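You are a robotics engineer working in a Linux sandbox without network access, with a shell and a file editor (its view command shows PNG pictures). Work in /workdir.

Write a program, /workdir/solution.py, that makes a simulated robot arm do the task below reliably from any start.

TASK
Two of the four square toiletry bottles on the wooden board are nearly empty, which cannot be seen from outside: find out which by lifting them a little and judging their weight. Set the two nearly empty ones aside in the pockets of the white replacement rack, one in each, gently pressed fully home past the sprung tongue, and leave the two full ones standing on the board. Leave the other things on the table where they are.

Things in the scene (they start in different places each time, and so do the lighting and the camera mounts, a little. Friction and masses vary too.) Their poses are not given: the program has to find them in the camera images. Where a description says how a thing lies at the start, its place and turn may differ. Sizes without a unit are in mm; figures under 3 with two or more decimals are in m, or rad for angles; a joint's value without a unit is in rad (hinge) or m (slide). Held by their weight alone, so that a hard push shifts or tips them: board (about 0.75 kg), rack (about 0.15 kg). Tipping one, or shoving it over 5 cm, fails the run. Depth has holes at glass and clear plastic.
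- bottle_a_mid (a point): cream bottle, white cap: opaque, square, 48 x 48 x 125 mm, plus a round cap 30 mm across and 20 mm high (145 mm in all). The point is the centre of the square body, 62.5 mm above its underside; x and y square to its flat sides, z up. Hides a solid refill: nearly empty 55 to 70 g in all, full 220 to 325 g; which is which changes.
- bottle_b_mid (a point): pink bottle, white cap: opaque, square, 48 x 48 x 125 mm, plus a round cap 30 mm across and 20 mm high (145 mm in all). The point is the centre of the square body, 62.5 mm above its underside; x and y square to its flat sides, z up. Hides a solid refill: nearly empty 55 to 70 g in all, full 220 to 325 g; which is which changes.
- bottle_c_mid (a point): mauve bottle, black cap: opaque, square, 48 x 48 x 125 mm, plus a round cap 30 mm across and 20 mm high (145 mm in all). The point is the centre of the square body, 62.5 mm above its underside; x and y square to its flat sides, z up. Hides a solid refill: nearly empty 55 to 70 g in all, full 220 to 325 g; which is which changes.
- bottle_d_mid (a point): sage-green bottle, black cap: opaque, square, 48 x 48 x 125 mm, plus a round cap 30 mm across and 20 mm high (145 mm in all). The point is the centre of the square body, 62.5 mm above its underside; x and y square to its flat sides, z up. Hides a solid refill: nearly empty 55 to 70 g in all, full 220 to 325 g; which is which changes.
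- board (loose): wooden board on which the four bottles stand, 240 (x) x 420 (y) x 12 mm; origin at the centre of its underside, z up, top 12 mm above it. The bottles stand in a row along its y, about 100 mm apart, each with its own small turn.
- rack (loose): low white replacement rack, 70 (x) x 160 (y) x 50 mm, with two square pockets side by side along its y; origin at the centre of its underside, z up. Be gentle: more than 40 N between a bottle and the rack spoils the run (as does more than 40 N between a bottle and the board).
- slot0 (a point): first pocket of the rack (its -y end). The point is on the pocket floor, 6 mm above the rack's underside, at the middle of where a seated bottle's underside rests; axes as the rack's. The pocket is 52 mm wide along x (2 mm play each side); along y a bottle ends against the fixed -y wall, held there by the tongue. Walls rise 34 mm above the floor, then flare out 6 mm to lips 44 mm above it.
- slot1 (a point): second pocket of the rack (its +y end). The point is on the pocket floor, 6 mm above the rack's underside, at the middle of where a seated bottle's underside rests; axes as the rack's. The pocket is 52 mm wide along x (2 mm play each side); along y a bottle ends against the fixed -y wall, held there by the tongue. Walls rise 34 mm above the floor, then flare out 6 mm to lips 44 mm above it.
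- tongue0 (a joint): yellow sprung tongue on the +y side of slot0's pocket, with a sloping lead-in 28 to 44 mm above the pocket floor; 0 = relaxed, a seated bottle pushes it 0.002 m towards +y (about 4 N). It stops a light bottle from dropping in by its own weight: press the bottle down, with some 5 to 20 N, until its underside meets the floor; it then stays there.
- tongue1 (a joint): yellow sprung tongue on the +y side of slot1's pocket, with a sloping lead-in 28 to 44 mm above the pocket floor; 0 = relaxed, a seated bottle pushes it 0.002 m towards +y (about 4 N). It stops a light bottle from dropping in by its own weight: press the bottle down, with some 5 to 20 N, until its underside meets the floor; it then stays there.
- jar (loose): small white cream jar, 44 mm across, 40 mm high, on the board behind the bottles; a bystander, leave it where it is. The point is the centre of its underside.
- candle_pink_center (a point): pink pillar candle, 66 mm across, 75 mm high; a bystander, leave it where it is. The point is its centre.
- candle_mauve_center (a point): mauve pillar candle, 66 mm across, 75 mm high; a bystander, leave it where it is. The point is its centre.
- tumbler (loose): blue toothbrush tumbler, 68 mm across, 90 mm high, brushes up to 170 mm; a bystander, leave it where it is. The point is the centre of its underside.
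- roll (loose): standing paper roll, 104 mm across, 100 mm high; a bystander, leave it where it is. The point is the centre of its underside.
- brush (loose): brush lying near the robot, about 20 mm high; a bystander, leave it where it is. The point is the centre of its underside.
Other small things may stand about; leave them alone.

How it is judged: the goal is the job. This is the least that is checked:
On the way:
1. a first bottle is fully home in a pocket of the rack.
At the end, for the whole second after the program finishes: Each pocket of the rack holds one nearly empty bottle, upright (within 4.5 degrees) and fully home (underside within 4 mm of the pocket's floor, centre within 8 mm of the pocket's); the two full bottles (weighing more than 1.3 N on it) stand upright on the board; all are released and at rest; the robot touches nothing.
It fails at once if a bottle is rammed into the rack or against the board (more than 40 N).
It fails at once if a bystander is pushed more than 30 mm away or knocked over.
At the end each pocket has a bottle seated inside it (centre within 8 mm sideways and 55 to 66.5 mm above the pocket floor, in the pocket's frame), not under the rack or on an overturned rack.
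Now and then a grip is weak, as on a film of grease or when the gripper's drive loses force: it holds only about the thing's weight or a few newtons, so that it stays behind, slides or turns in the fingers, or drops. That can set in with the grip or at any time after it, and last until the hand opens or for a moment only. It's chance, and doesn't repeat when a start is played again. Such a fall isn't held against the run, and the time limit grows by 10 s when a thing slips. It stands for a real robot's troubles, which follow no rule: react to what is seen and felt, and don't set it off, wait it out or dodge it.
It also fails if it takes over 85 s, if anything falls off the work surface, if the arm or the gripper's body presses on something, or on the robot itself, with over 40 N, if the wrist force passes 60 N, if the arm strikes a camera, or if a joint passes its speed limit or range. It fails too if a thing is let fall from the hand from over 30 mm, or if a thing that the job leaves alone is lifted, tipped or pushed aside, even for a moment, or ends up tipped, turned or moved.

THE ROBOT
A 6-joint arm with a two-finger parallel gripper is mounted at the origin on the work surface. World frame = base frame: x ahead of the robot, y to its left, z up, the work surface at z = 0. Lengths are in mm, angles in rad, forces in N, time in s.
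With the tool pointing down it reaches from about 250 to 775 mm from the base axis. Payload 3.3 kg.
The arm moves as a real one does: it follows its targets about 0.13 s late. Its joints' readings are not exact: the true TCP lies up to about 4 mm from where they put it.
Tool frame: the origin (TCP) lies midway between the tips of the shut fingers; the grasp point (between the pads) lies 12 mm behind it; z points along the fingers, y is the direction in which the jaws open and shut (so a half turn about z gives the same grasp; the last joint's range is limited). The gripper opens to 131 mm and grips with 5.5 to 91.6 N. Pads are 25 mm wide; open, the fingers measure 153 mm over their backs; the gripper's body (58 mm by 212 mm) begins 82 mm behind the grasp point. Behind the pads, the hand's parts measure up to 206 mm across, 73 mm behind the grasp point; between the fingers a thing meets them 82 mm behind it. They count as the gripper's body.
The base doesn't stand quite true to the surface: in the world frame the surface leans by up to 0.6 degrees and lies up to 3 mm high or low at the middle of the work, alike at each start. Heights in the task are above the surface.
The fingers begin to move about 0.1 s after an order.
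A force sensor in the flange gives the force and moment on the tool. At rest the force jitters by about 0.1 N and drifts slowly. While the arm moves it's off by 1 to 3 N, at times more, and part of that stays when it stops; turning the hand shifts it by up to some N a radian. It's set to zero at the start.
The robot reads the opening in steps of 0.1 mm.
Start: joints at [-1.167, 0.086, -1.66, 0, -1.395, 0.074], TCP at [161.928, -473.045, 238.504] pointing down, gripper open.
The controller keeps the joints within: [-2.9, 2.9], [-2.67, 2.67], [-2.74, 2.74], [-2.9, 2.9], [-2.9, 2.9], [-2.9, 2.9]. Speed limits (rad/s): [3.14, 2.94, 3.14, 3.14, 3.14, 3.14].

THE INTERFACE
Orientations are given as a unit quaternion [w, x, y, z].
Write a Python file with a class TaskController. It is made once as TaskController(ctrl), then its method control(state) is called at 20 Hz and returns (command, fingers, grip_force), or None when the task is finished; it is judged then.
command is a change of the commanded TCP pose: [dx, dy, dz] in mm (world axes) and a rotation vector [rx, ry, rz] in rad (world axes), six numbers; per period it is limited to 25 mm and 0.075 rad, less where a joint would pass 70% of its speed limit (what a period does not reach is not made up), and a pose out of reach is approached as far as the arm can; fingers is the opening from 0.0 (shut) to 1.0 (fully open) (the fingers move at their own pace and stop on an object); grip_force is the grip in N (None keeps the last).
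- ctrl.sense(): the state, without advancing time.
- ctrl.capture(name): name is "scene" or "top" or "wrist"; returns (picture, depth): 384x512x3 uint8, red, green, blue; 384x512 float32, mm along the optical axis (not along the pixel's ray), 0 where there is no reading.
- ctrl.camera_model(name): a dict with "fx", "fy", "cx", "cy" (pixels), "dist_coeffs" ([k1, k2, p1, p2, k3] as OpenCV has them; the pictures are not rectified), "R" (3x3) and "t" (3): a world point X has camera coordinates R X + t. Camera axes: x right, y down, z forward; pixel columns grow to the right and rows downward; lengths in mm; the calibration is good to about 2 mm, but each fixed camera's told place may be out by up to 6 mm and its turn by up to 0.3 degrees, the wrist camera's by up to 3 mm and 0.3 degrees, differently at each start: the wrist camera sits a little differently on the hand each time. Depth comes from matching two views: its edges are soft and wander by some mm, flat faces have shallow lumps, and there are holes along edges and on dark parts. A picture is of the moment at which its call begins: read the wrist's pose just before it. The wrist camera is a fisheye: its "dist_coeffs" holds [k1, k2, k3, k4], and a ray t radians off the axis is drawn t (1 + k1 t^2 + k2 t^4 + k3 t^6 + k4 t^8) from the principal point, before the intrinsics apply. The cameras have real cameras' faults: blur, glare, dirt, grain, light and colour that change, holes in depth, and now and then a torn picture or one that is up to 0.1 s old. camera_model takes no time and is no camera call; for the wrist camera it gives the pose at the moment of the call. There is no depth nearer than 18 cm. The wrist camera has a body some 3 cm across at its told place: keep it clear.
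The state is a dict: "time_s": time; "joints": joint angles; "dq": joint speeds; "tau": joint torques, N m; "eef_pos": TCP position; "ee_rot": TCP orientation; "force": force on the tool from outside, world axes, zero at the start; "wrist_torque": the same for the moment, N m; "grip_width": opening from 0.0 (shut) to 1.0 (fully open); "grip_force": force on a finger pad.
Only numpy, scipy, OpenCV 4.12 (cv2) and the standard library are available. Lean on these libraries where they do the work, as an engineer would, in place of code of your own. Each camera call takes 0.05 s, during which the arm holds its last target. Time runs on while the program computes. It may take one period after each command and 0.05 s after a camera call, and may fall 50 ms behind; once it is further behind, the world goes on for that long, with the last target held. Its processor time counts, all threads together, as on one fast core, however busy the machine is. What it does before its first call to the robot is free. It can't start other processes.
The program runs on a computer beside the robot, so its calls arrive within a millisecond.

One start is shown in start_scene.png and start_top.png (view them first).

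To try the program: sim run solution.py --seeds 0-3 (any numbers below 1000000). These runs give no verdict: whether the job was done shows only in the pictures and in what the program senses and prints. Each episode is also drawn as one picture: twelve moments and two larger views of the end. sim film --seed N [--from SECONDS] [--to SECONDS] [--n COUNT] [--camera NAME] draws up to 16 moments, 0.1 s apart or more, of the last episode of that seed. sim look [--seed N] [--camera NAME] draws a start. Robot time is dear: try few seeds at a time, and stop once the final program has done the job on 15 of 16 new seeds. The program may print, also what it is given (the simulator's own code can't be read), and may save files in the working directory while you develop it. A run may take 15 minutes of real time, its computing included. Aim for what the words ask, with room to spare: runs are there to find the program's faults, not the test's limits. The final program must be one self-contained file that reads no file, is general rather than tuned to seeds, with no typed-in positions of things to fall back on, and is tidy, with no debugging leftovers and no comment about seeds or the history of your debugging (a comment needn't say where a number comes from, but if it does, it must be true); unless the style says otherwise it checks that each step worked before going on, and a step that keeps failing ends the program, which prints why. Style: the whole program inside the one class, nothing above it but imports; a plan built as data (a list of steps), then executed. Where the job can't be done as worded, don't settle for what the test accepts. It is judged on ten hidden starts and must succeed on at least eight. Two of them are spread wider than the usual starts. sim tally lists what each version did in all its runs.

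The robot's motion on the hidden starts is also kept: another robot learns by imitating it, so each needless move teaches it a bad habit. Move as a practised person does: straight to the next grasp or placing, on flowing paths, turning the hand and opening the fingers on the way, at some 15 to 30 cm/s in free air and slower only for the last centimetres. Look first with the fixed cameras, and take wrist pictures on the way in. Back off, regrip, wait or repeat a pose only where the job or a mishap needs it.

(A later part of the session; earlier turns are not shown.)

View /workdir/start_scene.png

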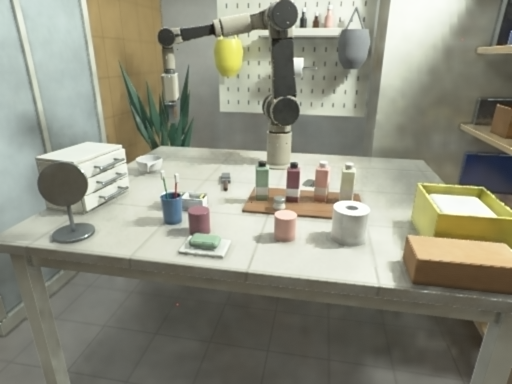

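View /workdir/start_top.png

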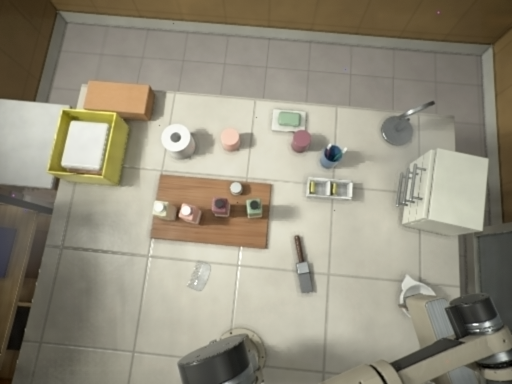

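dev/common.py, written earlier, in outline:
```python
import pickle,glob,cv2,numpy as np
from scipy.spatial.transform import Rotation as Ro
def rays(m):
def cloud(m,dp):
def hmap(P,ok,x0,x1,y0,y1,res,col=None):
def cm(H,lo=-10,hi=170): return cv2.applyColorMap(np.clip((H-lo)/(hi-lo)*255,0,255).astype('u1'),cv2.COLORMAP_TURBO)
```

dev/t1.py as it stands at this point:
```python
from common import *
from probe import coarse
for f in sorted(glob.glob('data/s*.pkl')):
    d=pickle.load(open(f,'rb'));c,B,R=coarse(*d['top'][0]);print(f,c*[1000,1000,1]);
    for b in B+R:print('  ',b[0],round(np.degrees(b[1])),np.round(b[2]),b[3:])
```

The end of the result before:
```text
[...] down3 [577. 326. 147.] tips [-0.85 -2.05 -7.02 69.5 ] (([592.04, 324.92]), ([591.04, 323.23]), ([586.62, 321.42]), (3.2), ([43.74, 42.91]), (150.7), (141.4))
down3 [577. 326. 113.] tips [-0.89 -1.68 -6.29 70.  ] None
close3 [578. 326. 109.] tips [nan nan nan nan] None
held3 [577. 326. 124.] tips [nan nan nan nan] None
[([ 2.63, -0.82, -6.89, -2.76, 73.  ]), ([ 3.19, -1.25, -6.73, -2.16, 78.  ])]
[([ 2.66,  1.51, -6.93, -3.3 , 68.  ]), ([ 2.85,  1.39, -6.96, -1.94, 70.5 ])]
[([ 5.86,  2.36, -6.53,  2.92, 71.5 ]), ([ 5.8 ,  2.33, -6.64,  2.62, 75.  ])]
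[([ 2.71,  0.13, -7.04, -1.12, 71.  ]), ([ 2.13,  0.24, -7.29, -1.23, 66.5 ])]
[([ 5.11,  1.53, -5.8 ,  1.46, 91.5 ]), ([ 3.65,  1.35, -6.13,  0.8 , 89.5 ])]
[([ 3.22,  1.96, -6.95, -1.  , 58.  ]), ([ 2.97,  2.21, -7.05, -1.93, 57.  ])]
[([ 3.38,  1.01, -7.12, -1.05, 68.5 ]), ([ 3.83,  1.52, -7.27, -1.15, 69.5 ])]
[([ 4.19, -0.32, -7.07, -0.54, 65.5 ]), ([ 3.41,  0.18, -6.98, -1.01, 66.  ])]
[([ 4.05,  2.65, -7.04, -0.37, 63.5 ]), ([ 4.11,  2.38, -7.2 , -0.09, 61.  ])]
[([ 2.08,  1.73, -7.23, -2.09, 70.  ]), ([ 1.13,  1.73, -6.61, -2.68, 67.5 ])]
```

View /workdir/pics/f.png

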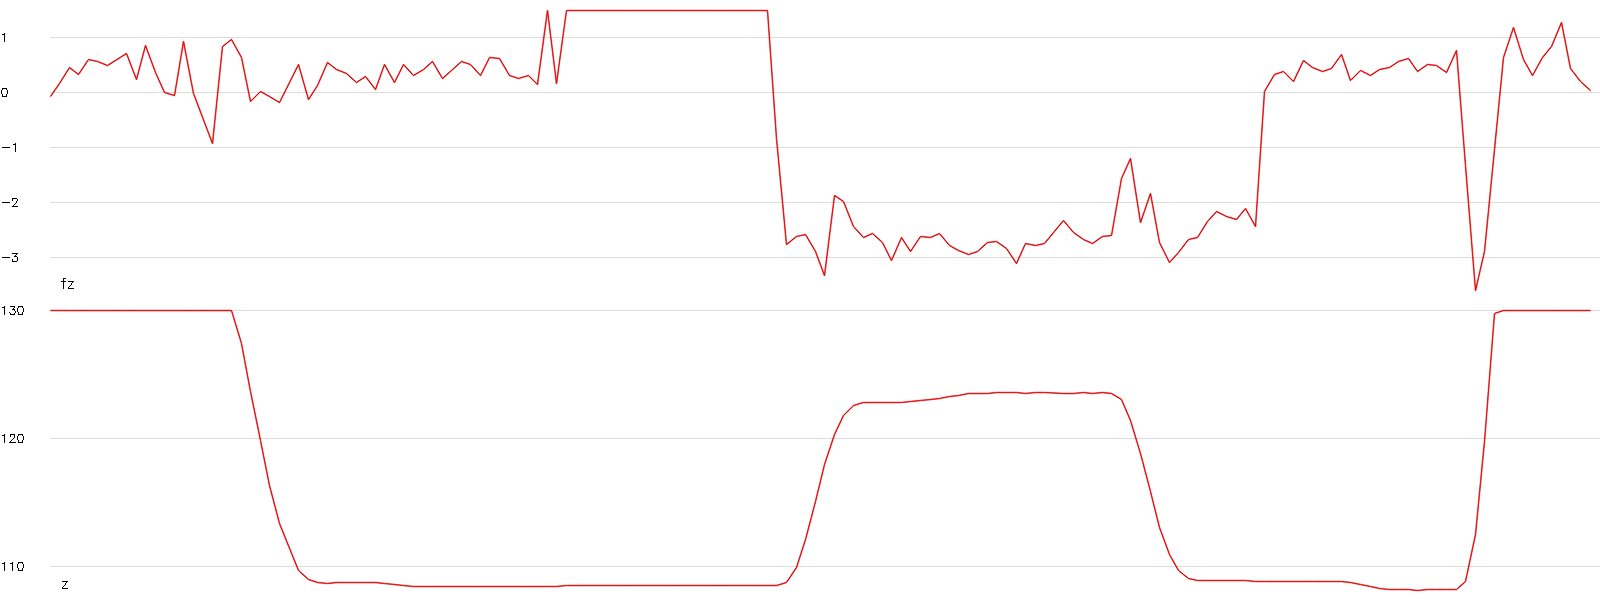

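```bash
cd /workdir; cat > dev/t5.py <<'E'
from common import *
from scipy.optimize import least_squares
log,fr=pickle.load(open('data/p.pkl','rb'))
F={f[0]:f for f in fr};rows=[]
def proj(m,X):
    K=np.array([[m['fx'],0,m['cx']],[0,m['fy'],m['cy']],[0,0,1]])
    return cv2.fisheye.projectPoints((X.reshape(-1,1,3)@m['R'].T+m['t']),np.zeros(3),np.zeros(3),K,np.array(m['dist_coeffs']))[0].reshape(-1,2)
for i in range(4):
    a,b=F['close%d'%i],F['held%d'%i];st=a[2];R=Ro.from_quat(st['ee_rot'],scalar_first=True).as_matrix()
    uv=proj(a[3],np.array([[24,-18,10],[24,18,-29],[4,-17,-49],[4,17,-49.]])@R.T+st['eef_pos']);print(uv.ravel())
    u0,u1,v0,v1=int(uv[0,0]),int(uv[1,0]),int(uv[0,1]),int(uv[2,1])
    g=lambda im:cv2.GaussianBlur(im.astype('f4'),(0,0),1)
    r=cv2.matchTemplate(g(b[4])[v0-12:v1+12,u0-6:u1+6],g(a[4])[v0:v1,u0:u1],cv2.TM_CCOEFF_NORMED);print(cv2.minMaxLoc(r),r[12,6])
    o=[]
    for f in(a,b):
        im=cv2.convertScaleAbs(f[4][...,::-1],alpha=2);cv2.rectangle(im,(u0,v0),(u1,v1),(0,0,255));o.append(cv2.resize(im[160:270,210:330],None,fx=3,fy=3,interpolation=2))
    rows.append(np.vstack(o))
cv2.imwrite('pics/d.png',np.hstack(rows))
L=log[::6];q=np.array([l[1]['joints'] for l in L]);p=np.array([l[1]['eef_pos'] for l in L]);y=np.array([l[3] for l in L])
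for k in (0,30,60,100,140):print(q[k],p[k],y[k],q[k,5]-q[k,0]+y[k],np.arctan2(p[k,1],p[k,0]))
def fk(a,q):
    t2=-q[:,1];t3=t2-q[:,2]
    e=a[6]
    r=a[0]+a[1]*np.sin(a[7]*q[:,1])+a[2]*np.sin(a[7]*q[:,1]-q[:,2])+a[3]*np.cos(a[7]*q[:,1]-q[:,2])
    z=a[4]+a[1]*np.cos(q[:,1])+a[2]*np.cos(a[7]*q[:,1]-q[:,2])-a[3]*np.sin(a[7]*q[:,1]-q[:,2])
    return np.r_[r-np.hypot(p[:,0],p[:,1]),z-p[:,2]]
r=least_squares(lambda a:fk(np.r_[a,0,0,1],q),[0,400,400,0,0.]);print(r.x,abs(r.fun).max())
E
python3 dev/t5.py
```

View /workdir/pics/d.png

```text
[250.03 200.45 293.83 210.68 251.35 243.87 296.24 243.06]
(-0.4619215726852417, 0.9744420647621155, (12, 24), (4, 6)) 0.8288956
[250.06 200.48 293.85 210.71 251.38 243.9  296.27 243.09]
(-0.09231330454349518, 0.9988277554512024, (2, 0), (6, 12)) 0.99882776
[250.05 200.44 293.84 210.67 251.37 243.85 296.26 243.04]
(0.18194934725761414, 0.9990889430046082, (12, 24), (6, 12)) 0.99908894
[250.05 200.47 293.85 210.7  251.38 243.88 296.26 243.07]
(-0.14663444459438324, 0.992254376411438, (3, 0), (6, 12)) 0.9922544
[-1.17  0.09 -1.66  0.   -1.4   0.07] [ 161.87 -472.82  238.07] 0.3297759128719621 1.570778762422583 -1.2409470476728848
[ 0.12  0.55 -1.18  0.   -1.41  1.05] [669.41  45.99 191.  ] 0.6707506540050141 1.5994095328737048 0.06860118836466174
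[ 0.25  0.54 -1.19  0.   -1.42  1.31] [656.87 127.25 192.81] 0.4594021440602353 1.5247943441364735 0.191350096047398
[ 0.44  0.56 -1.35 -0.   -1.24  1.85] [606.18 245.51 108.48] 0.16679868927492253 1.5705204691320334 0.384821701442008
[ 0.57  0.58 -1.31 -0.   -1.25  2.14] [577.55 325.84 111.05] 0.0037011692166810032 1.570798485357754 0.5136643794877632
[  1.19 390.8  473.16   2.22 -66.09] 3.820816994142092
```

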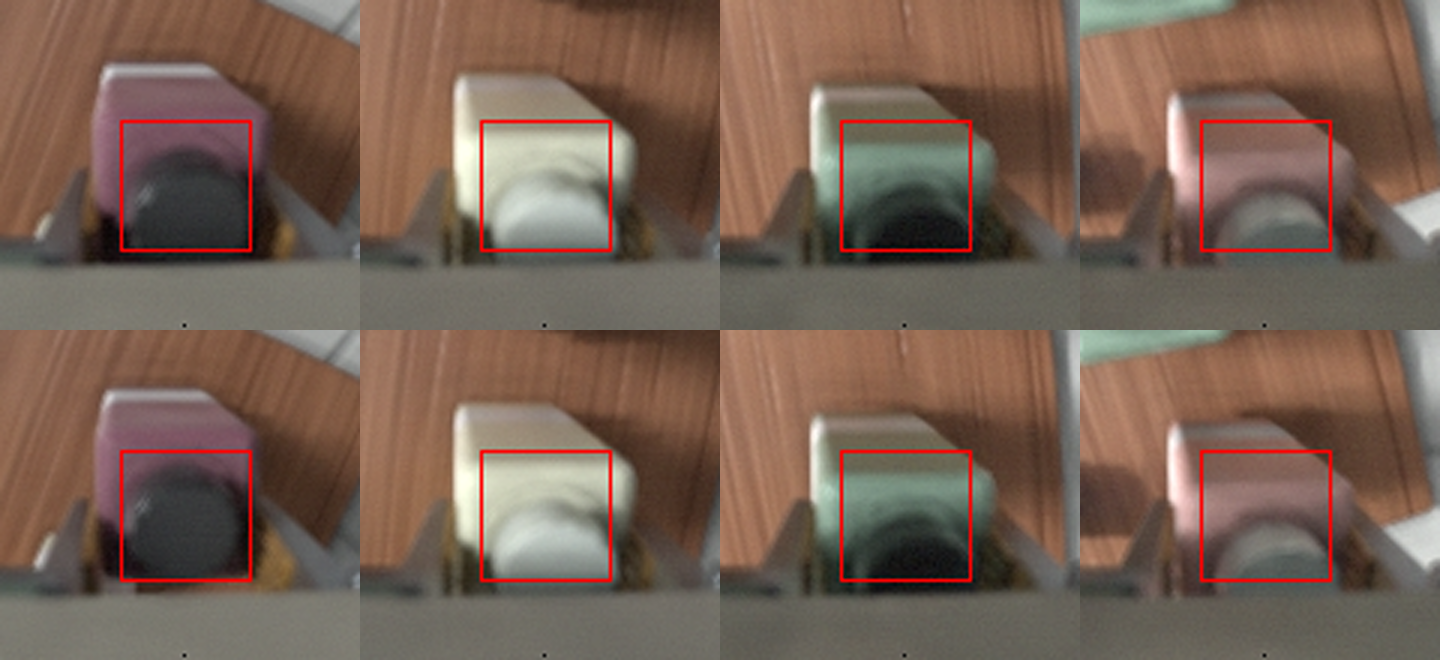

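```bash
cd /workdir; rm data/p596.pkl; cat > solution.py <<'E'
from collections import deque
from types import SimpleNamespace

import cv2
import numpy as np
from scipy import ndimage
from scipy.optimize import least_squares
from scipy.spatial.transform import Rotation


class TaskController:
    """Weigh four bottles by lifting them, and press the two light ones into the rack.

    A hand pose is [x, y, z, yaw, tilt]: at yaw 0 the jaws close along world x and the
    wrist camera is on the -y side; tilt turns the hand about the jaws' axis. Steps are
    generators that move a reference pose and yield once per control period; a step
    that finds it has not worked raises Mishap. Lengths are in mm.
    """

    class Mishap(Exception):
        """A step did not work."""

    DT = 0.05
    SMOOTHING = np.array([1, 2, 3, 4, 3, 2, 1]) / 16  # rounds the reference's corners
    DOWN = Rotation.from_matrix([[0, -1, 0], [-1, 0, 0], [0, 0, -1]])
    STROKE = 131.0
    FREE_SPEED, CARRY_SPEED, TURN_SPEED = 250.0, 190.0, 1.1
    TRAVEL_Z = 200.0  # fingertips clear the caps and the toothbrushes
    GRIP = 16.0  # modest, so that a blocked bottle slides before it is rammed
    TRIES = 5

    SIDE, BODY, CAP = 48.0, 125.0, 20.0
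    BITE = 29.0  # fingertips below the bottle's shoulder
    BOARD, FLOOR, LIP = 12.0, 6.0, 50.0
    POCKET_Y = (-48.0, 32.0)
    # Crests of the rack's walls and tongues: centre x, y and half extents x, y.
    CRESTS = np.array([[-31, 0, 0, 78], [31, 0, 0, 78], [0, -77, 31, 0],
                       [0, 3, 31, 0], [0, -17, 16, 0], [0, 63, 16, 0]], float)

    CELL, MAP_ORIGIN, MAP_SHAPE = 4.0, np.array([100.0, -640.0]), (200, 320)

    def __init__(self, ctrl):
        self.ctrl = ctrl
        self.rays = {name: self.pixel_rays(ctrl.camera_model(name))
                     for name in ("top", "scene", "wrist")}
        self.state = ctrl.sense()
        x_axis = self.hand_rotation().apply([1, 0, 0])
        self.ref = np.r_[self.state["eef_pos"], np.arctan2(x_axis[0], -x_axis[1]), 0.0]
        self.sent = self.ref.copy()
        self.recent = deque([self.ref.copy()] * len(self.SMOOTHING), len(self.SMOOTHING))
        self.spare = 0.0  # time of the current period that a finished glide left unused
        self.clock = None
        self.opening = self.STROKE
        self.last_look = -1.0
        self.tip_offsets = []
        self.script = self.run()

    def control(self, state):
        """Advance the plan, making up for periods that camera calls have taken."""
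        self.state = state
        if self.clock is None or state["time_s"] - self.clock > 2.5 * self.DT:
            self.clock = state["time_s"]
        for _ in range(3):
            if next(self.script, "finished") == "finished":
                return None
            self.recent.append(self.ref.copy())
            self.clock += self.DT
            if self.clock > self.state["time_s"] + self.DT / 2:
                break
        step = self.SMOOTHING @ np.array(self.recent) - self.sent
        step /= max(1.0, np.linalg.norm(step[:3]) / 24.5, np.linalg.norm(step[3:]) / 0.074)
        turn = self.rotation(self.sent + step) * self.rotation(self.sent).inv()
        self.sent = self.sent + step
        return np.r_[step[:3], turn.as_rotvec()], self.opening / self.STROKE, self.GRIP

    # ------------------------------------------------------------------ the plan

    def build_plan(self):
        """List of (step, bottle, condition under which the step is needed)."""
        def wanted(b):
            return not b.done and self.free_pockets()

        def light(b):
            return wanted(b) and b.kind == "light"

        routine = [(self.grasp, wanted),
                   (self.weigh, lambda b: wanted(b) and b.kind is None),
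                   (self.put_back, lambda b: wanted(b) and b.kind == "full"),
                   (self.carry, lambda b: light(b) and b.pocket is None),
                   (self.press, light),
                   (self.let_go, wanted)]
        return [(step, b, needed) for b in self.bottles for step, needed in routine]

    def run(self):
        """Survey the table, then execute the plan; a mishap restarts that bottle's steps."""
        try:
            yield from self.survey()
            plan = self.build_plan()
            index = 0
            while index < len(plan):
                step, bottle, needed = plan[index]
                index += 1
                try:
                    if needed(bottle):
                        yield from step(bottle)
                except self.Mishap as why:
                    self.say(f"{step.__name__}, bottle {bottle.number}: {why}")
                    bottle.failures += 1
                    yield from self.recover(bottle)
                    if bottle.failures >= self.TRIES:
                        raise self.Mishap(f"{step.__name__} keeps failing: {why}")
                    index = [b is bottle for _, b, _ in plan].index(True)
            if self.free_pockets():
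                raise self.Mishap("fewer than two bottles weighed as nearly empty")
            self.say("done: both nearly empty bottles are home in the rack")
        except self.Mishap as why:
            self.say(f"stopped: {why}")
        yield from self.settle()

    def say(self, text):
        print(f"[{self.state['time_s']:5.1f} s] {text}")

    def free_pockets(self):
        taken = [b.pocket for b in self.bottles if b.done]
        return [i for i in range(2) if i not in taken]

    # ------------------------------------------------------------------ steps

    def survey(self):
        """Find the table, the bottles and the rack with the fixed cameras."""
        views = []
        for camera in ("top", "top", "scene", "top", "scene", "top"):
            view = self.look(camera)
            self.fit_table(view)
            views = views[-1:] + [view] if camera == "scene" else [view]
            self.heights = np.fmax.reduce([self.height_map(v) for v in views])
            self.bottles = self.find_bottles(self.heights)
            self.rack = self.find_rack(self.heights, views[0])
            if len(self.bottles) == 4 and self.rack is not None:
                break
            yield
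        else:
            raise self.Mishap("cannot find the four bottles and the rack")
        self.rack_fits = []
        self.bottles.sort(key=lambda b: np.linalg.norm(b.pose[:2] - self.rack[:2]))
        across = self.bottles[-1].pose[:2] - self.bottles[0].pose[:2]
        row_yaw = np.arctan2(across[1], across[0]) - np.pi / 2
        for number, b in enumerate(self.bottles, 1):
            b.number = number
            b.pose[3] = row_yaw  # jaws across the row, until the wrist camera knows better
            self.heights[self.distance_map(b.pose[:2]) < 52] = self.BOARD
        self.look("wrist")

    def grasp(self, b):
        """Come down over the bottle, correct the aim by the wrist camera, and grip it."""
        aim = b.pose.copy()
        aim[3] = self.hand_yaw(aim, aim[3])
        fits = []

        def watch():
            tcp = self.state["eef_pos"]
            if np.linalg.norm(tcp[:2] - aim[:2]) < 35:
                if self.agreed(fits) is None and self.camera_due(0.1):
                    fits.append(self.fit_bottle(self.look("wrist"), aim))
                    if fits[-1] is not None:
                        aim[:] = fits[-1] if self.agreed(fits) is None else self.agreed(fits)
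            elif len(self.rack_fits) < 3 and self.camera_due(0.3):
                self.track_rack(self.look("wrist"))

        self.opening = 100.0
        yield from self.travel(lambda: self.above(aim, self.TRAVEL_Z - aim[2]), watch)
        yield from self.glide(lambda: self.above(aim, self.CAP + 8), 110, watch)
        while self.agreed(fits) is None:
            if len(fits) >= 8:
                raise self.Mishap("the wrist camera does not find the bottle standing there")
            watch()
            yield
        if not any(other.seen for other in self.bottles):
            for other in self.bottles:  # the fixed camera's error is common to them all
                if other is not b:
                    other.pose[:3] += aim[:3] - b.pose[:3]
        b.pose, b.seen = aim, True
        yield from self.glide(self.above(aim, self.CAP), 110)
        start = self.force_z()

        def blocked():
            if self.state["eef_pos"][2] < aim[2] - 5:
                self.opening = 64.0
            return self.force_z() - start > 8

        if (yield from self.glide(self.above(aim, -self.BITE), 110, blocked)) \
                or (yield from self.settle(blocked)):
            raise self.Mishap("the fingers met something on the way down")
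        self.opening = 56.0
        self.tare = yield from self.mean_force()
        yield from self.close_on_bottle()

    def weigh(self, b):
        """Lift the bottle a little and judge its weight."""
        yield from self.glide(self.above(b.pose, 15 - self.BITE), 70)
        yield from self.settle()
        weight = self.tare - (yield from self.mean_force())
        self.check_hold()
        # A lift leaves the sensor reading heavy; after a move down it reads as when tared.
        limit = 1.8
        if limit <= weight < 2.7:
            yield from self.glide(self.above(b.pose, 5 - self.BITE), 50)
            yield from self.settle()
            weight, limit = self.tare - (yield from self.mean_force()), 1.5
            self.check_hold()
        b.kind = "light" if weight < limit else "full"
        self.say(f"bottle {b.number} reads {weight:.2f} N: {b.kind}")

    def put_back(self, b):
        """Stand a full bottle back where it was."""
        yield from self.glide(self.above(b.pose, -self.BITE), 50, self.pushing(3))
        yield from self.settle(self.pushing(3))

    def carry(self, b):
        """Carry a light bottle, low and around whatever stands in the way, to above a pocket."""
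        pocket = self.free_pockets()[0]
        planned = self.pocket_pose(pocket)
        route = self.plan_route(b, planned)

        def watch():
            if self.camera_due(0.25) or not self.gripping():
                self.track_rack(self.check_hold())

        for share, pose in zip(np.linspace(0, 1, len(route)), route):
            fix = self.pocket_pose(pocket) - planned
            yield from self.glide(pose + share * np.r_[fix, 0], self.CARRY_SPEED, watch)
        yield from self.glide(lambda: self.above(self.pocket_pose(pocket), self.LIP + 8 - self.BITE),
                              self.CARRY_SPEED, watch)
        yield from self.settle(watch, tolerance=5)
        b.pocket, b.pose = pocket, self.pocket_pose(pocket)

    def press(self, b):
        """Press the bottle past the tongue until the pocket's floor is felt."""
        seat = self.pocket_pose(b.pocket)
        home = self.above(seat, -self.BITE)
        up = np.array([0, 0, 1.0, 0, 0])
        for height, speed in ((self.LIP - 2, 70), (22, 25), (4, 40)):
            if self.ref[2] > home[2] + height:
                if (yield from self.glide(home + height * up, speed, self.pushing(16))):
                    raise self.Mishap("the bottle jams on its way into the pocket")
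        yield from self.glide(home + 2 * up, 10, self.pushing(16))
        drag = self.force_z() - self.tare
        felt = self.pushing(np.clip(drag + 5, 8, 15))
        if not ((yield from self.glide(home - 4 * up, 5, felt)) or (yield from self.settle(felt))):
            raise self.Mishap("the pocket's floor was not felt")
        b.pose = seat

    def let_go(self, b):
        """Open, rise, and check on the way up that the bottle stands as it should."""
        yield from self.open_and_rise(b)
        for _ in range(4):
            view = self.look("wrist")
            fit = self.fit_bottle(view, b.pose)
            if fit is not None:
                b.pose = fit
                rest = self.BOARD if b.pocket is None else self.FLOOR
                proud = fit[2] - self.BODY - self.table_level(view, fit[:2]) - rest
                if abs(proud) < (6 if b.pocket is None else 2.5):
                    b.done = True
                    self.rack_fits = self.rack_fits if b.pocket is None else []
                    return
            yield
        raise self.Mishap("the bottle is not standing all the way down")

    def recover(self, b):
        """Free the hand after a mishap, so that the bottle can be taken afresh."""
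        self.halt()
        if self.opening == 0 and self.width() > 25 and b.pocket is None:
            yield from self.glide(self.above(b.pose, -self.BITE), 25, self.pushing(2))
            yield from self.settle(self.pushing(2))
        yield from self.open_and_rise(b)

    # ------------------------------------------------------------------ the hand

    def width(self):
        return self.state["grip_width"] * self.STROKE

    def force_z(self):
        return self.state["force"][2]

    def pushing(self, newtons):
        """Guard for a move down: true once the hand is pushed up by more than this."""
        return lambda: self.force_z() - self.tare > newtons

    def gripping(self):
        return abs(self.width() - self.SIDE) < 4 and self.state["grip_force"] > 0.4 * self.GRIP

    def mean_force(self):
        samples = []
        for _ in range(6):
            yield
            samples.append(self.force_z())
        return np.mean(samples)

    def close_on_bottle(self):
        """Grip, and keep a picture of the bottle in the hand to tell slips by."""
        self.opening = 0.0
        for _ in range(16):
            yield
            if self.gripping():
                break
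        else:
            raise self.Mishap("no firm grip")
        yield
        view = self.look("wrist")
        corners = self.hand_rotation().apply([[24, -18, 10], [4, 17, -self.BITE - self.CAP]])
        (u0, v0), (u1, v1) = self.project_wrist(view.model, corners + view.tcp).astype(int)
        self.held_patch = view.picture[v0:v1, u0:u1]
        self.held_window = np.s_[v0 - 12:v1 + 12, u0 - 6:u1 + 6]

    def check_hold(self):
        """Raise Mishap unless the bottle sits in the hand as it was gripped; returns the view."""
        if not self.gripping():
            raise self.Mishap("the grip has gone slack")
        for _ in range(2):  # one picture alone may be torn
            view = self.look("wrist")
            match = cv2.matchTemplate(view.picture[self.held_window], self.held_patch,
                                      cv2.TM_CCOEFF_NORMED)
            _, best, _, (u, v) = cv2.minMaxLoc(match)
            if best > 0.6 and np.hypot(u - 6, v - 12) < 2.5:
                return view
        raise self.Mishap("the bottle has slipped in the fingers")

    def open_and_rise(self, b):
        """Open the fingers and rise until the wrist camera has the bottle's top in range."""
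        self.opening = 76.0
        for _ in range(12):
            yield
            if self.width() > self.SIDE + 8:
                break
        top = self.ref.copy()
        top[2] = max(self.TRAVEL_Z, top[2])
        yield from self.glide(top, 200)
        while self.state["eef_pos"][2] < min(b.pose[2] + 12, top[2] - 10):
            yield

    # ------------------------------------------------------------------ motion

    def rotation(self, pose):
        return Rotation.from_euler("ZX", pose[3:5]) * self.DOWN

    def hand_rotation(self):
        return Rotation.from_quat(self.state["ee_rot"], scalar_first=True)

    @staticmethod
    def above(place, height):
        """Upright hand pose at a height above a place [x, y, z, yaw]."""
        return np.r_[place[:2], place[2] + height, place[3], 0.0]

    @staticmethod
    def nearest(angle, reference, period):
        return reference + (angle - reference + period / 2) % period - period / 2

    def hand_yaw(self, place, yaw):
        """The yaw, or its half turn, nearest the hand's that leaves the last joint some room."""
        bearing = np.arctan2(place[1], place[0])
        options = [a for a in yaw + np.pi * np.arange(-2, 3) if abs(np.pi / 2 + bearing - a) < 2.55]
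        return min(options, key=lambda a: abs(a - self.ref[3]))

    def glide(self, target, speed, watch=None):
        """Move the reference straight to a pose (or a function giving one).

        `watch` is called every period; if it returns true the arm halts and so does this.
        """
        while True:
            gap = (target() if callable(target) else target) - self.ref
            time = max(np.linalg.norm(gap[:3]) / speed, np.linalg.norm(gap[3:]) / self.TURN_SPEED)
            if time <= self.spare:
                self.ref = self.ref + gap
                self.spare -= time
                return False
            self.ref = self.ref + gap * self.spare / time
            yield
            self.spare = self.DT
            if watch and watch():
                self.halt()
                return True

    def travel(self, target, watch=None):
        yield from self.glide(target, self.FREE_SPEED, watch)

    def settle(self, watch=None, tolerance=1.2):
        """Wait until the arm has caught up with the reference; true if `watch` halted it."""
        self.spare = 0.0
        for _ in range(14):
            if max(np.linalg.norm(self.sent[:3] - self.ref[:3]) * 3,
                   np.linalg.norm(self.state["eef_pos"] - self.ref[:3])) < tolerance:
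                break
            yield
            if watch and watch():
                self.halt()
                return True
        return False

    def halt(self):
        """Stop the reference at the last command, and no lower than the hand is now."""
        self.ref = self.sent.copy()
        self.ref[2] = max(self.ref[2], self.state["eef_pos"][2] - 0.5)
        self.recent.extend([self.ref.copy()] * len(self.SMOOTHING))
        self.spare = 0.0

    def pocket_pose(self, pocket):
        """[x, y, z, yaw] of the shoulder of a bottle that is home in a pocket."""
        xy = self.rack[:2] + self.turn(self.rack[3]) @ [0, self.POCKET_Y[pocket] + 0.5]
        return np.r_[xy, self.rack[2] + self.FLOOR + self.BODY, self.hand_yaw(xy, self.rack[3])]

    def obstacles(self, b):
        """Height map of everything but bottle b."""
        heights = np.nan_to_num(self.heights)
        for other in self.bottles:
            if other is not b:
                heights[self.distance_map(other.pose[:2]) < 30] = self.BODY + self.CAP + self.BOARD
        return heights

    def plan_route(self, b, goal):
        """Hand poses along the shortest curve that keeps the held bottle clear of things."""
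        heights = self.obstacles(b)
        rack = self.rack_distance(self.cell_centres(), self.rack) < 14
        clearance = ndimage.distance_transform_edt(heights < np.where(rack, 70, 32)) * self.CELL
        start = self.ref.copy()
        t = np.linspace(0, 1, 41)[:, None]
        bezier = np.hstack([(1 - t) ** 3, 3 * t * (1 - t) ** 2, 3 * t ** 2 * (1 - t), t ** 3])
        curves = np.array([bezier @ [start[:2], start[:2] + self.turn(start[3]) @ [out, 0],
                                     goal[:2] + self.turn(goal[3]) @ [back, 0], goal[:2]]
                           for out in range(-320, 321, 40) for back in range(-240, 241, 40)])
        steps = np.linalg.norm(np.diff(curves, axis=1), axis=2)
        room = self.sample(clearance, curves)[:, 1:]
        cost = (steps * (1 + (np.maximum(66 - room, 0) / 8) ** 2)).sum(1)
        best = np.argmin(cost)
        curve, along = curves[best], np.r_[0, np.cumsum(steps[best])]
        share = along / max(along[-1], 1.0)
        low = b.pose[2] - self.BITE + 24
        high = goal[2] - self.BITE + self.LIP + 12
        at_rack = along[np.argmax(self.rack_distance(curve, self.rack) < 70)]
        z = np.interp(along, [at_rack - 110, at_rack], [low, high])
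        if room[best].min() < min(44, room[best][0] - 4):  # no way round: go over the top
            z[:] = goal[2] - self.BITE + self.TRAVEL_Z - 10
        return np.c_[curve, z, start[3] + share * (goal[3] - start[3]), np.zeros(len(z))]

    # ------------------------------------------------------------------ cameras

    @staticmethod
    def intrinsics(model):
        matrix = np.array([[model["fx"], 0, model["cx"]], [0, model["fy"], model["cy"]], [0, 0, 1]])
        return matrix, np.asarray(model["dist_coeffs"], float)

    def pixel_rays(self, model):
        matrix, lens = self.intrinsics(model)
        pixels = np.dstack(np.meshgrid(np.arange(512.0), np.arange(384.0))).reshape(-1, 1, 2)
        undistort = cv2.fisheye.undistortPoints if len(lens) == 4 else cv2.undistortPoints
        rays = undistort(pixels, matrix, lens).reshape(384, 512, 2)
        return np.dstack([rays, np.ones((384, 512))]).astype(np.float32)

    def project_wrist(self, model, points):
        seen = (points @ model["R"].T + model["t"]).reshape(-1, 1, 3)
        return cv2.fisheye.projectPoints(seen, np.zeros(3), np.zeros(3),
                                         *self.intrinsics(model))[0][:, 0]

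    def camera_due(self, interval):
        return self.state["time_s"] - self.last_look > interval - 0.01

    def look(self, camera):
        """Take a picture; its `points` are world points per pixel, NaN where there is no depth."""
        self.state = self.ctrl.sense()
        model, tcp, hand = self.ctrl.camera_model(camera), self.state["eef_pos"], self.hand_rotation()
        self.last_look, half_width = self.state["time_s"], self.width() / 2
        picture, depth = self.ctrl.capture(camera)
        self.state = self.ctrl.sense()
        depth = np.where(depth > 0, depth, np.float32("nan"))
        origin = -model["t"] @ model["R"]
        points = cv2.transform(self.rays[camera] * depth[..., None], np.c_[model["R"].T, origin])
        if camera == "wrist":
            if half_width > 40 and abs(self.width() / 2 - half_width) < 0.2:
                self.note_fingertips(hand.apply(points[depth < 215] - tcp, inverse=True), half_width)
            if self.tip_offsets:
                points -= hand.apply(np.median(self.tip_offsets, axis=0)).astype(np.float32)
        return SimpleNamespace(picture=picture, points=points, model=model, tcp=tcp)

    def note_fingertips(self, points, half_width):
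        """Where the open fingertips appear in the tool frame tells the wrist camera's offset."""
        tips = []
        for side in (-1, 1):
            tip = points[(np.abs(points - [0, side * (half_width + 3), -3]) < [20, 12, 8]).all(1)]
            if len(tip) < 30:
                return
            tips.append([np.percentile(tip[:, 0], [3, 97]).mean(), np.median(tip[:, 1]), 0])
        self.tip_offsets.append(np.mean(tips, axis=0))

    @staticmethod
    def turn(angle):
        return np.array([[np.cos(angle), -np.sin(angle)], [np.sin(angle), np.cos(angle)]])

    @staticmethod
    def agreed(fits):
        """Mean of the newest fit and those that agree with it; None if it stands alone."""
        fits = np.array([fit for fit in fits if fit is not None][-5:]).reshape(-1, 4)
        close = fits[(np.abs(fits - fits[-1:]) < [2.5, 2.5, 2.0, 0.1]).all(1)]
        return close.mean(0) if len(close) > 1 else None

    def fit_bottle(self, view, guess):
        """[x, y, z, yaw] of the shoulder of the upright bottle near a guess, or None."""
        x, y, z = cv2.split(view.points)
        near = (np.hypot(x - guess[0], y - guess[1]) < 62) & (z > guess[2] - 30) & (z < guess[2] + 65)
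        near &= np.linalg.norm(view.tcp[2] - z[..., None], axis=2) > 4
        core = z[near & (np.hypot(x - guess[0], y - guess[1]) < 34)]
        if len(core) < 150:
            return None
        levels = np.arange(guess[2] - 25, guess[2] + 45)
        votes = [np.sum(np.abs(core - level) < 2.5) + 0.8 * np.sum(np.abs(core - level - self.CAP) < 2.5)
                 for level in levels]
        flat = core[np.abs(core - levels[np.argmax(votes)]) < 3.5]
        if len(flat) < 60:
            return None
        shoulder = np.median(flat)
        top = near & (z > shoulder - 8) & (z < shoulder + self.CAP + 5)
        solid = cv2.morphologyEx(top.astype(np.uint8), cv2.MORPH_CLOSE, np.ones((3, 3)))
        _, labels = cv2.connectedComponents(cv2.morphologyEx(solid, cv2.MORPH_OPEN, np.ones((3, 3))))
        counts = np.bincount(labels[top], minlength=2)
        outline = view.points[top & (labels == 1 + np.argmax(counts[1:]))][:, :2]
        if len(outline) < 100:
            return None
        hull = cv2.convexHull(np.ascontiguousarray(outline))[:, 0]
        edges = (np.roll(hull, 1, axis=0) - hull) @ [1, 1j]
        yaw = self.nearest(np.angle(np.sum(edges ** 4 / np.abs(edges) ** 3)) / 4, guess[3], np.pi / 2)
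        low, high = np.percentile(outline @ self.turn(yaw), [1, 99], axis=0)
        if np.any(np.abs(high - low - 44.5) > 4.5):
            return None
        return np.r_[self.turn(yaw) @ (low + high) / 2, shoulder, yaw]

    def table_level(self, view, xy):
        """Height of the table at xy, from the bare table that a wrist picture shows around it."""
        points = view.points[::3, ::3].reshape(-1, 3)
        points = points[np.linalg.norm(points[:, :2] - xy, axis=1) < 190]
        bare = self.sample(self.heights, points[:, :2]) < 5
        if bare.sum() < 50:
            return self.table_z(xy)
        offsets = points[bare, 2] - self.table_z(points[bare, :2])
        return self.table_z(xy) + np.median(offsets)

    def rack_distance(self, xy, rack):
        """Distance in plan from points to the rack's outline (0 inside it)."""
        local = (xy - rack[:2]) @ self.turn(rack[3])
        return np.linalg.norm(np.maximum(np.abs(local) - [35, 80], 0), axis=-1)

    def crest_distances(self, local):
        gaps = np.abs(local[..., None, :] - self.CRESTS[:, :2]) - self.CRESTS[:, 2:]
        return np.linalg.norm(np.maximum(gaps, 0), axis=-1)

    def track_rack(self, view):
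        """Fit the rack's crests to a wrist picture, and adopt the pose when pictures agree."""
        if np.linalg.norm(view.tcp[:2] - self.rack[:2]) > 380:
            return
        table = self.table_level(view, self.rack[:2])
        height = view.points[..., 2] - table
        beside_tall = cv2.dilate((height > self.LIP + 8).astype(np.uint8), np.ones((7, 7))) > 0
        crest = view.points[(height > self.LIP - 9) & ~beside_tall][:, :2].astype(float)
        crest = crest[self.rack_distance(crest, self.rack) < 20]
        if len(crest) < 150:
            return
        crest = crest[::len(crest) // 400 + 1]

        def distances(pose):
            return self.crest_distances((crest - pose[:2]) @ self.turn(pose[2]))

        starts = [self.rack[[0, 1, 3]] + [dx, dy, 0] for dx in (-9, 0, 9) for dy in (-14, -7, 0, 7, 14)]
        start = min(starts, key=lambda pose: np.minimum(distances(pose).min(1), 8).sum())
        fit = least_squares(lambda pose: distances(pose).min(1), start, loss="cauchy",
                            f_scale=3.5, x_scale=[1, 1, 0.02], max_nfev=12)
        support = (distances(fit.x) < 4).mean(0)
        if np.mean(fit.fun < 5) > 0.75 and support[:2].min() > 0.12 and support[2:].sum() > 0.15:
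            self.rack_fits.append(np.r_[fit.x[:2], table, fit.x[2]])
            if self.agreed(self.rack_fits) is not None:
                self.rack = self.agreed(self.rack_fits)

    # ------------------------------------------------------------------ the map of the table

    def cell_centres(self):
        return np.moveaxis(np.indices(self.MAP_SHAPE), 0, -1) * self.CELL + self.MAP_ORIGIN

    def distance_map(self, xy):
        return np.linalg.norm(self.cell_centres() - xy, axis=-1)

    def cells(self, xy):
        index = np.rint((xy - self.MAP_ORIGIN) / self.CELL).astype(int)
        return tuple(np.moveaxis(np.clip(index, 0, np.array(self.MAP_SHAPE) - 1), -1, 0))

    def sample(self, grid, xy):
        return grid[self.cells(xy)]

    def table_z(self, xy):
        return xy @ self.table[:2] + self.table[2]

    def fit_table(self, view):
        points = view.points[::3, ::3].reshape(-1, 3)
        points = points[(np.abs(points - [480, 0, 0]) < [300, 500, 30]).all(1)].astype(float)
        design = np.c_[points[:, :2], np.ones(len(points))]
        self.table = np.array([0, 0, np.median(points[:, 2])])
        for band in (10, 6, 4, 4):
            flat = np.abs(points[:, 2] - design @ self.table) < band
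            self.table = np.linalg.lstsq(design[flat], points[flat, 2], rcond=None)[0]

    def height_map(self, view):
        """Heights above the table on a grid, NaN where nothing was seen; leaves out the arm."""
        points = view.points.reshape(-1, 3)
        points = points[(np.abs(points - [496, -2, 90]) < [396, 638, 120]).all(1)]
        grid = np.full(self.MAP_SHAPE, -np.inf, np.float32)
        np.maximum.at(grid, self.cells(points[:, :2]),
                      (points[:, 2] - self.table_z(points[:, :2])).astype(np.float32))
        grid = np.where(np.isinf(grid), ndimage.grey_closing(grid, 3), grid)
        grid = ndimage.median_filter(grid, 3)
        return np.where(np.isinf(grid), np.nan, grid)

    def find_bottles(self, heights):
        """Bottle-sized things of a bottle's height that have the board around them."""
        shoulder = self.BOARD + self.BODY
        labels, count = ndimage.label(ndimage.binary_closing(heights > shoulder - 14))
        centres, found = self.cell_centres(), []
        for label in 1 + np.flatnonzero(np.bincount(labels.ravel())[1:] > 45):
            blob = labels == label
            xy, size, _ = cv2.minAreaRect(centres[blob].astype(np.float32))
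            if max(size) > 72 or not shoulder - 5 < np.nanmax(heights[blob]) < shoulder + 35:
                continue
            ring = heights[np.abs(np.linalg.norm(centres - xy, axis=-1) - 55) < 12]
            if np.sum(np.abs(ring - self.BOARD) < 6) > 0.3 * np.sum(np.isfinite(ring)):
                pose = np.r_[xy, self.table_z(np.array(xy)) + shoulder, 0.0]
                found.append(SimpleNamespace(pose=pose, kind=None, pocket=None, seen=False,
                                             done=False, failures=0))
        return found

    def find_rack(self, heights, view):
        """[x, y, z, yaw] of the rack's underside: matched by shape, its +y end told by the tongues."""
        image = np.clip(np.nan_to_num(heights), 0, self.LIP + 10).astype(np.float32)
        offsets = (np.moveaxis(np.indices((49, 49)), 0, -1) - 24) * self.CELL
        best = (0.0, None, None)
        for yaw in np.radians(np.arange(-90, 90, 6)):
            local = offsets @ self.turn(yaw)
            shape = np.exp(-(self.crest_distances(local)[..., :4].min(-1) / 9) ** 2)
            window = (np.abs(local) < [52, 96]).all(-1)
            template = ((shape - shape[window].mean()) * window).astype(np.float32)
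            match = cv2.matchTemplate(image, template / np.sum(template ** 2), cv2.TM_CCORR)
            _, score, _, (column, row) = cv2.minMaxLoc(match)
            if score > best[0]:
                best = (score, self.MAP_ORIGIN + (np.array([row, column]) + 24) * self.CELL, yaw)
        score, xy, yaw = best
        if score < 22:
            return None
        local = (view.points[..., :2] - xy) @ self.turn(yaw)
        inside = (np.abs(local) < [20, 80]).all(-1)
        red, green, blue = view.picture[inside].astype(float).T
        yellow = (np.minimum(red, green) - blue) / (red + green + blue + 30)
        if np.mean(local[inside][yellow >= np.percentile(yellow, 85), 1]) < 0:
            yaw += np.pi
        return np.r_[xy, self.table_z(xy), yaw]
E
cat > dev/t6.py <<'E'
import sys,time;sys.path.insert(0,'.')
from common import *
from solution import TaskController as T
class C:
    def __init__(s,d):s.d=d
    def sense(s):return s.d['state']
    def camera_model(s,n):return s.d[n][0][0]
    def capture(s,n):print(n,end=' ');return s.d[n][0][1:]
ims=[]
for f in sorted(glob.glob('data/s*.pkl')):
    t=time.process_time();c=T(C(pickle.load(open(f,'rb'))));t1=time.process_time();list(c.survey());t2=time.process_time()
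    print(f,round(t1-t,2),round(t2-t1,2),c.rack,[b.pose[:2].round().tolist() for b in c.bottles],c.tip_offsets)
    im=cv2.resize(cm(c.obstacles(None)),None,fx=2,fy=2,interpolation=0)
    for b in c.bottles:
        c.ref=c.above(b.pose,-14);t=time.process_time();r=c.plan_route(b,c.pocket_pose(0));print('   ',round(time.process_time()-t,3),r[:,2].max().round(),end='')
        cv2.polylines(im,[((r[:,:2]-c.MAP_ORIGIN)/2)[:,::-1].astype('i4')],0,(255,255,255))
    print();ims.append(im[::-1,::-1][:,60:580])
cv2.imwrite('pics/d.png',np.vstack([np.hstack(ims[i:i+3]) for i in (0,3,6)]))
E
python3 dev/t6.py
```

View /workdir/pics/d.png

```text
top wrist data/s0.pkl 0.22 0.21 [ 528.   -544.     -9.6    -0.21] [[680.0, 66.0], [658.0, 151.0], [609.0, 247.0], [582.0, 330.0]] [array([-2.76, -0.82,  0.  ])]
    0.033 282.0    0.027 282.0    0.027 282.0    0.026 282.0
top wrist data/s1.pkl 0.17 0.2 [792.   344.     6.47  -0.63] [[408.0, 194.0], [370.0, 296.0], [418.0, 109.0], [468.0, 24.0]] [array([-3.3 ,  1.51,  0.  ])]
    0.033 298.0    0.027 298.0    0.028 298.0    0.024 298.0
top wrist data/s12526.pkl 0.14 0.21 [756.   324.     7.74   3.04] [[464.0, 262.0], [448.0, 350.0], [454.0, 158.0], [474.0, 51.0]] [array([2.92, 2.36, 0.  ])]
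    0.034 300.0    0.029 300.0    0.027 300.0    0.027 300.0
top wrist data/s12912.pkl 0.18 0.2 [756.   288.     8.67  -1.47] [[492.0, 119.0], [418.0, 193.0], [387.0, 285.0], [356.0, 388.0]] [array([-1.12,  0.13,  0.  ])]
    0.036 301.0    0.031 301.0    0.03 301.0    0.03 301.0
top wrist data/s14601.pkl 0.15 0.17 [ 524.   -304.     -8.98   -0.1 ] [[500.0, -113.0], [528.0, -11.0], [514.0, 94.0], [560.0, 194.0]] [array([1.46, 1.53, 0.  ])]
    0.027 155.0    0.022 155.0    0.024 155.0    0.024 155.0
top wrist data/s22958.pkl 0.14 0.2 [ 520.   -208.     -0.1    -0.21] [[674.0, 86.0], [633.0, 169.0], [557.0, 269.0], [533.0, 350.0]] [array([-1.  ,  1.96,  0.  ])]
    0.031 164.0    0.019 164.0    0.019 164.0    0.018 164.0
top wrist data/s34085.pkl 0.12 0.17 [800.   352.     9.11  -1.15] [[550.0, 229.0], [508.0, 322.0], [599.0, 129.0], [591.0, 30.0]] [array([-1.05,  1.01,  0.  ])]
    0.038 301.0    0.027 301.0    0.03 301.0    0.03 301.0
top wrist data/s60154.pkl 0.15 0.21 [740.   348.     7.5   -0.94] [[608.0, 211.0], [518.0, 136.0], [504.0, 32.0], [439.0, -37.0]] [array([-0.54, -0.32,  0.  ])]
    0.035 300.0    0.029 300.0    0.027 300.0    0.029 300.0
top wrist data/s66210.pkl 0.16 0.21 [764.   280.     5.89  -0.84] [[541.0, 174.0], [483.0, 96.0], [438.0, -4.0], [438.0, -101.0]] [array([-0.37,  2.65,  0.  ])]
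    0.036 298.0    0.03 298.0    0.029 298.0    0.029 298.0
top wrist data/s69366.pkl 0.15 0.21 [776.   352.     5.42  -0.63] [[502.0, 308.0], [464.0, 209.0], [454.0, 109.0], [470.0, 12.0]] [array([-2.09,  1.73,  0.  ])]
    0.035 297.0    0.03 297.0    0.03 297.0    0.03 297.0
```

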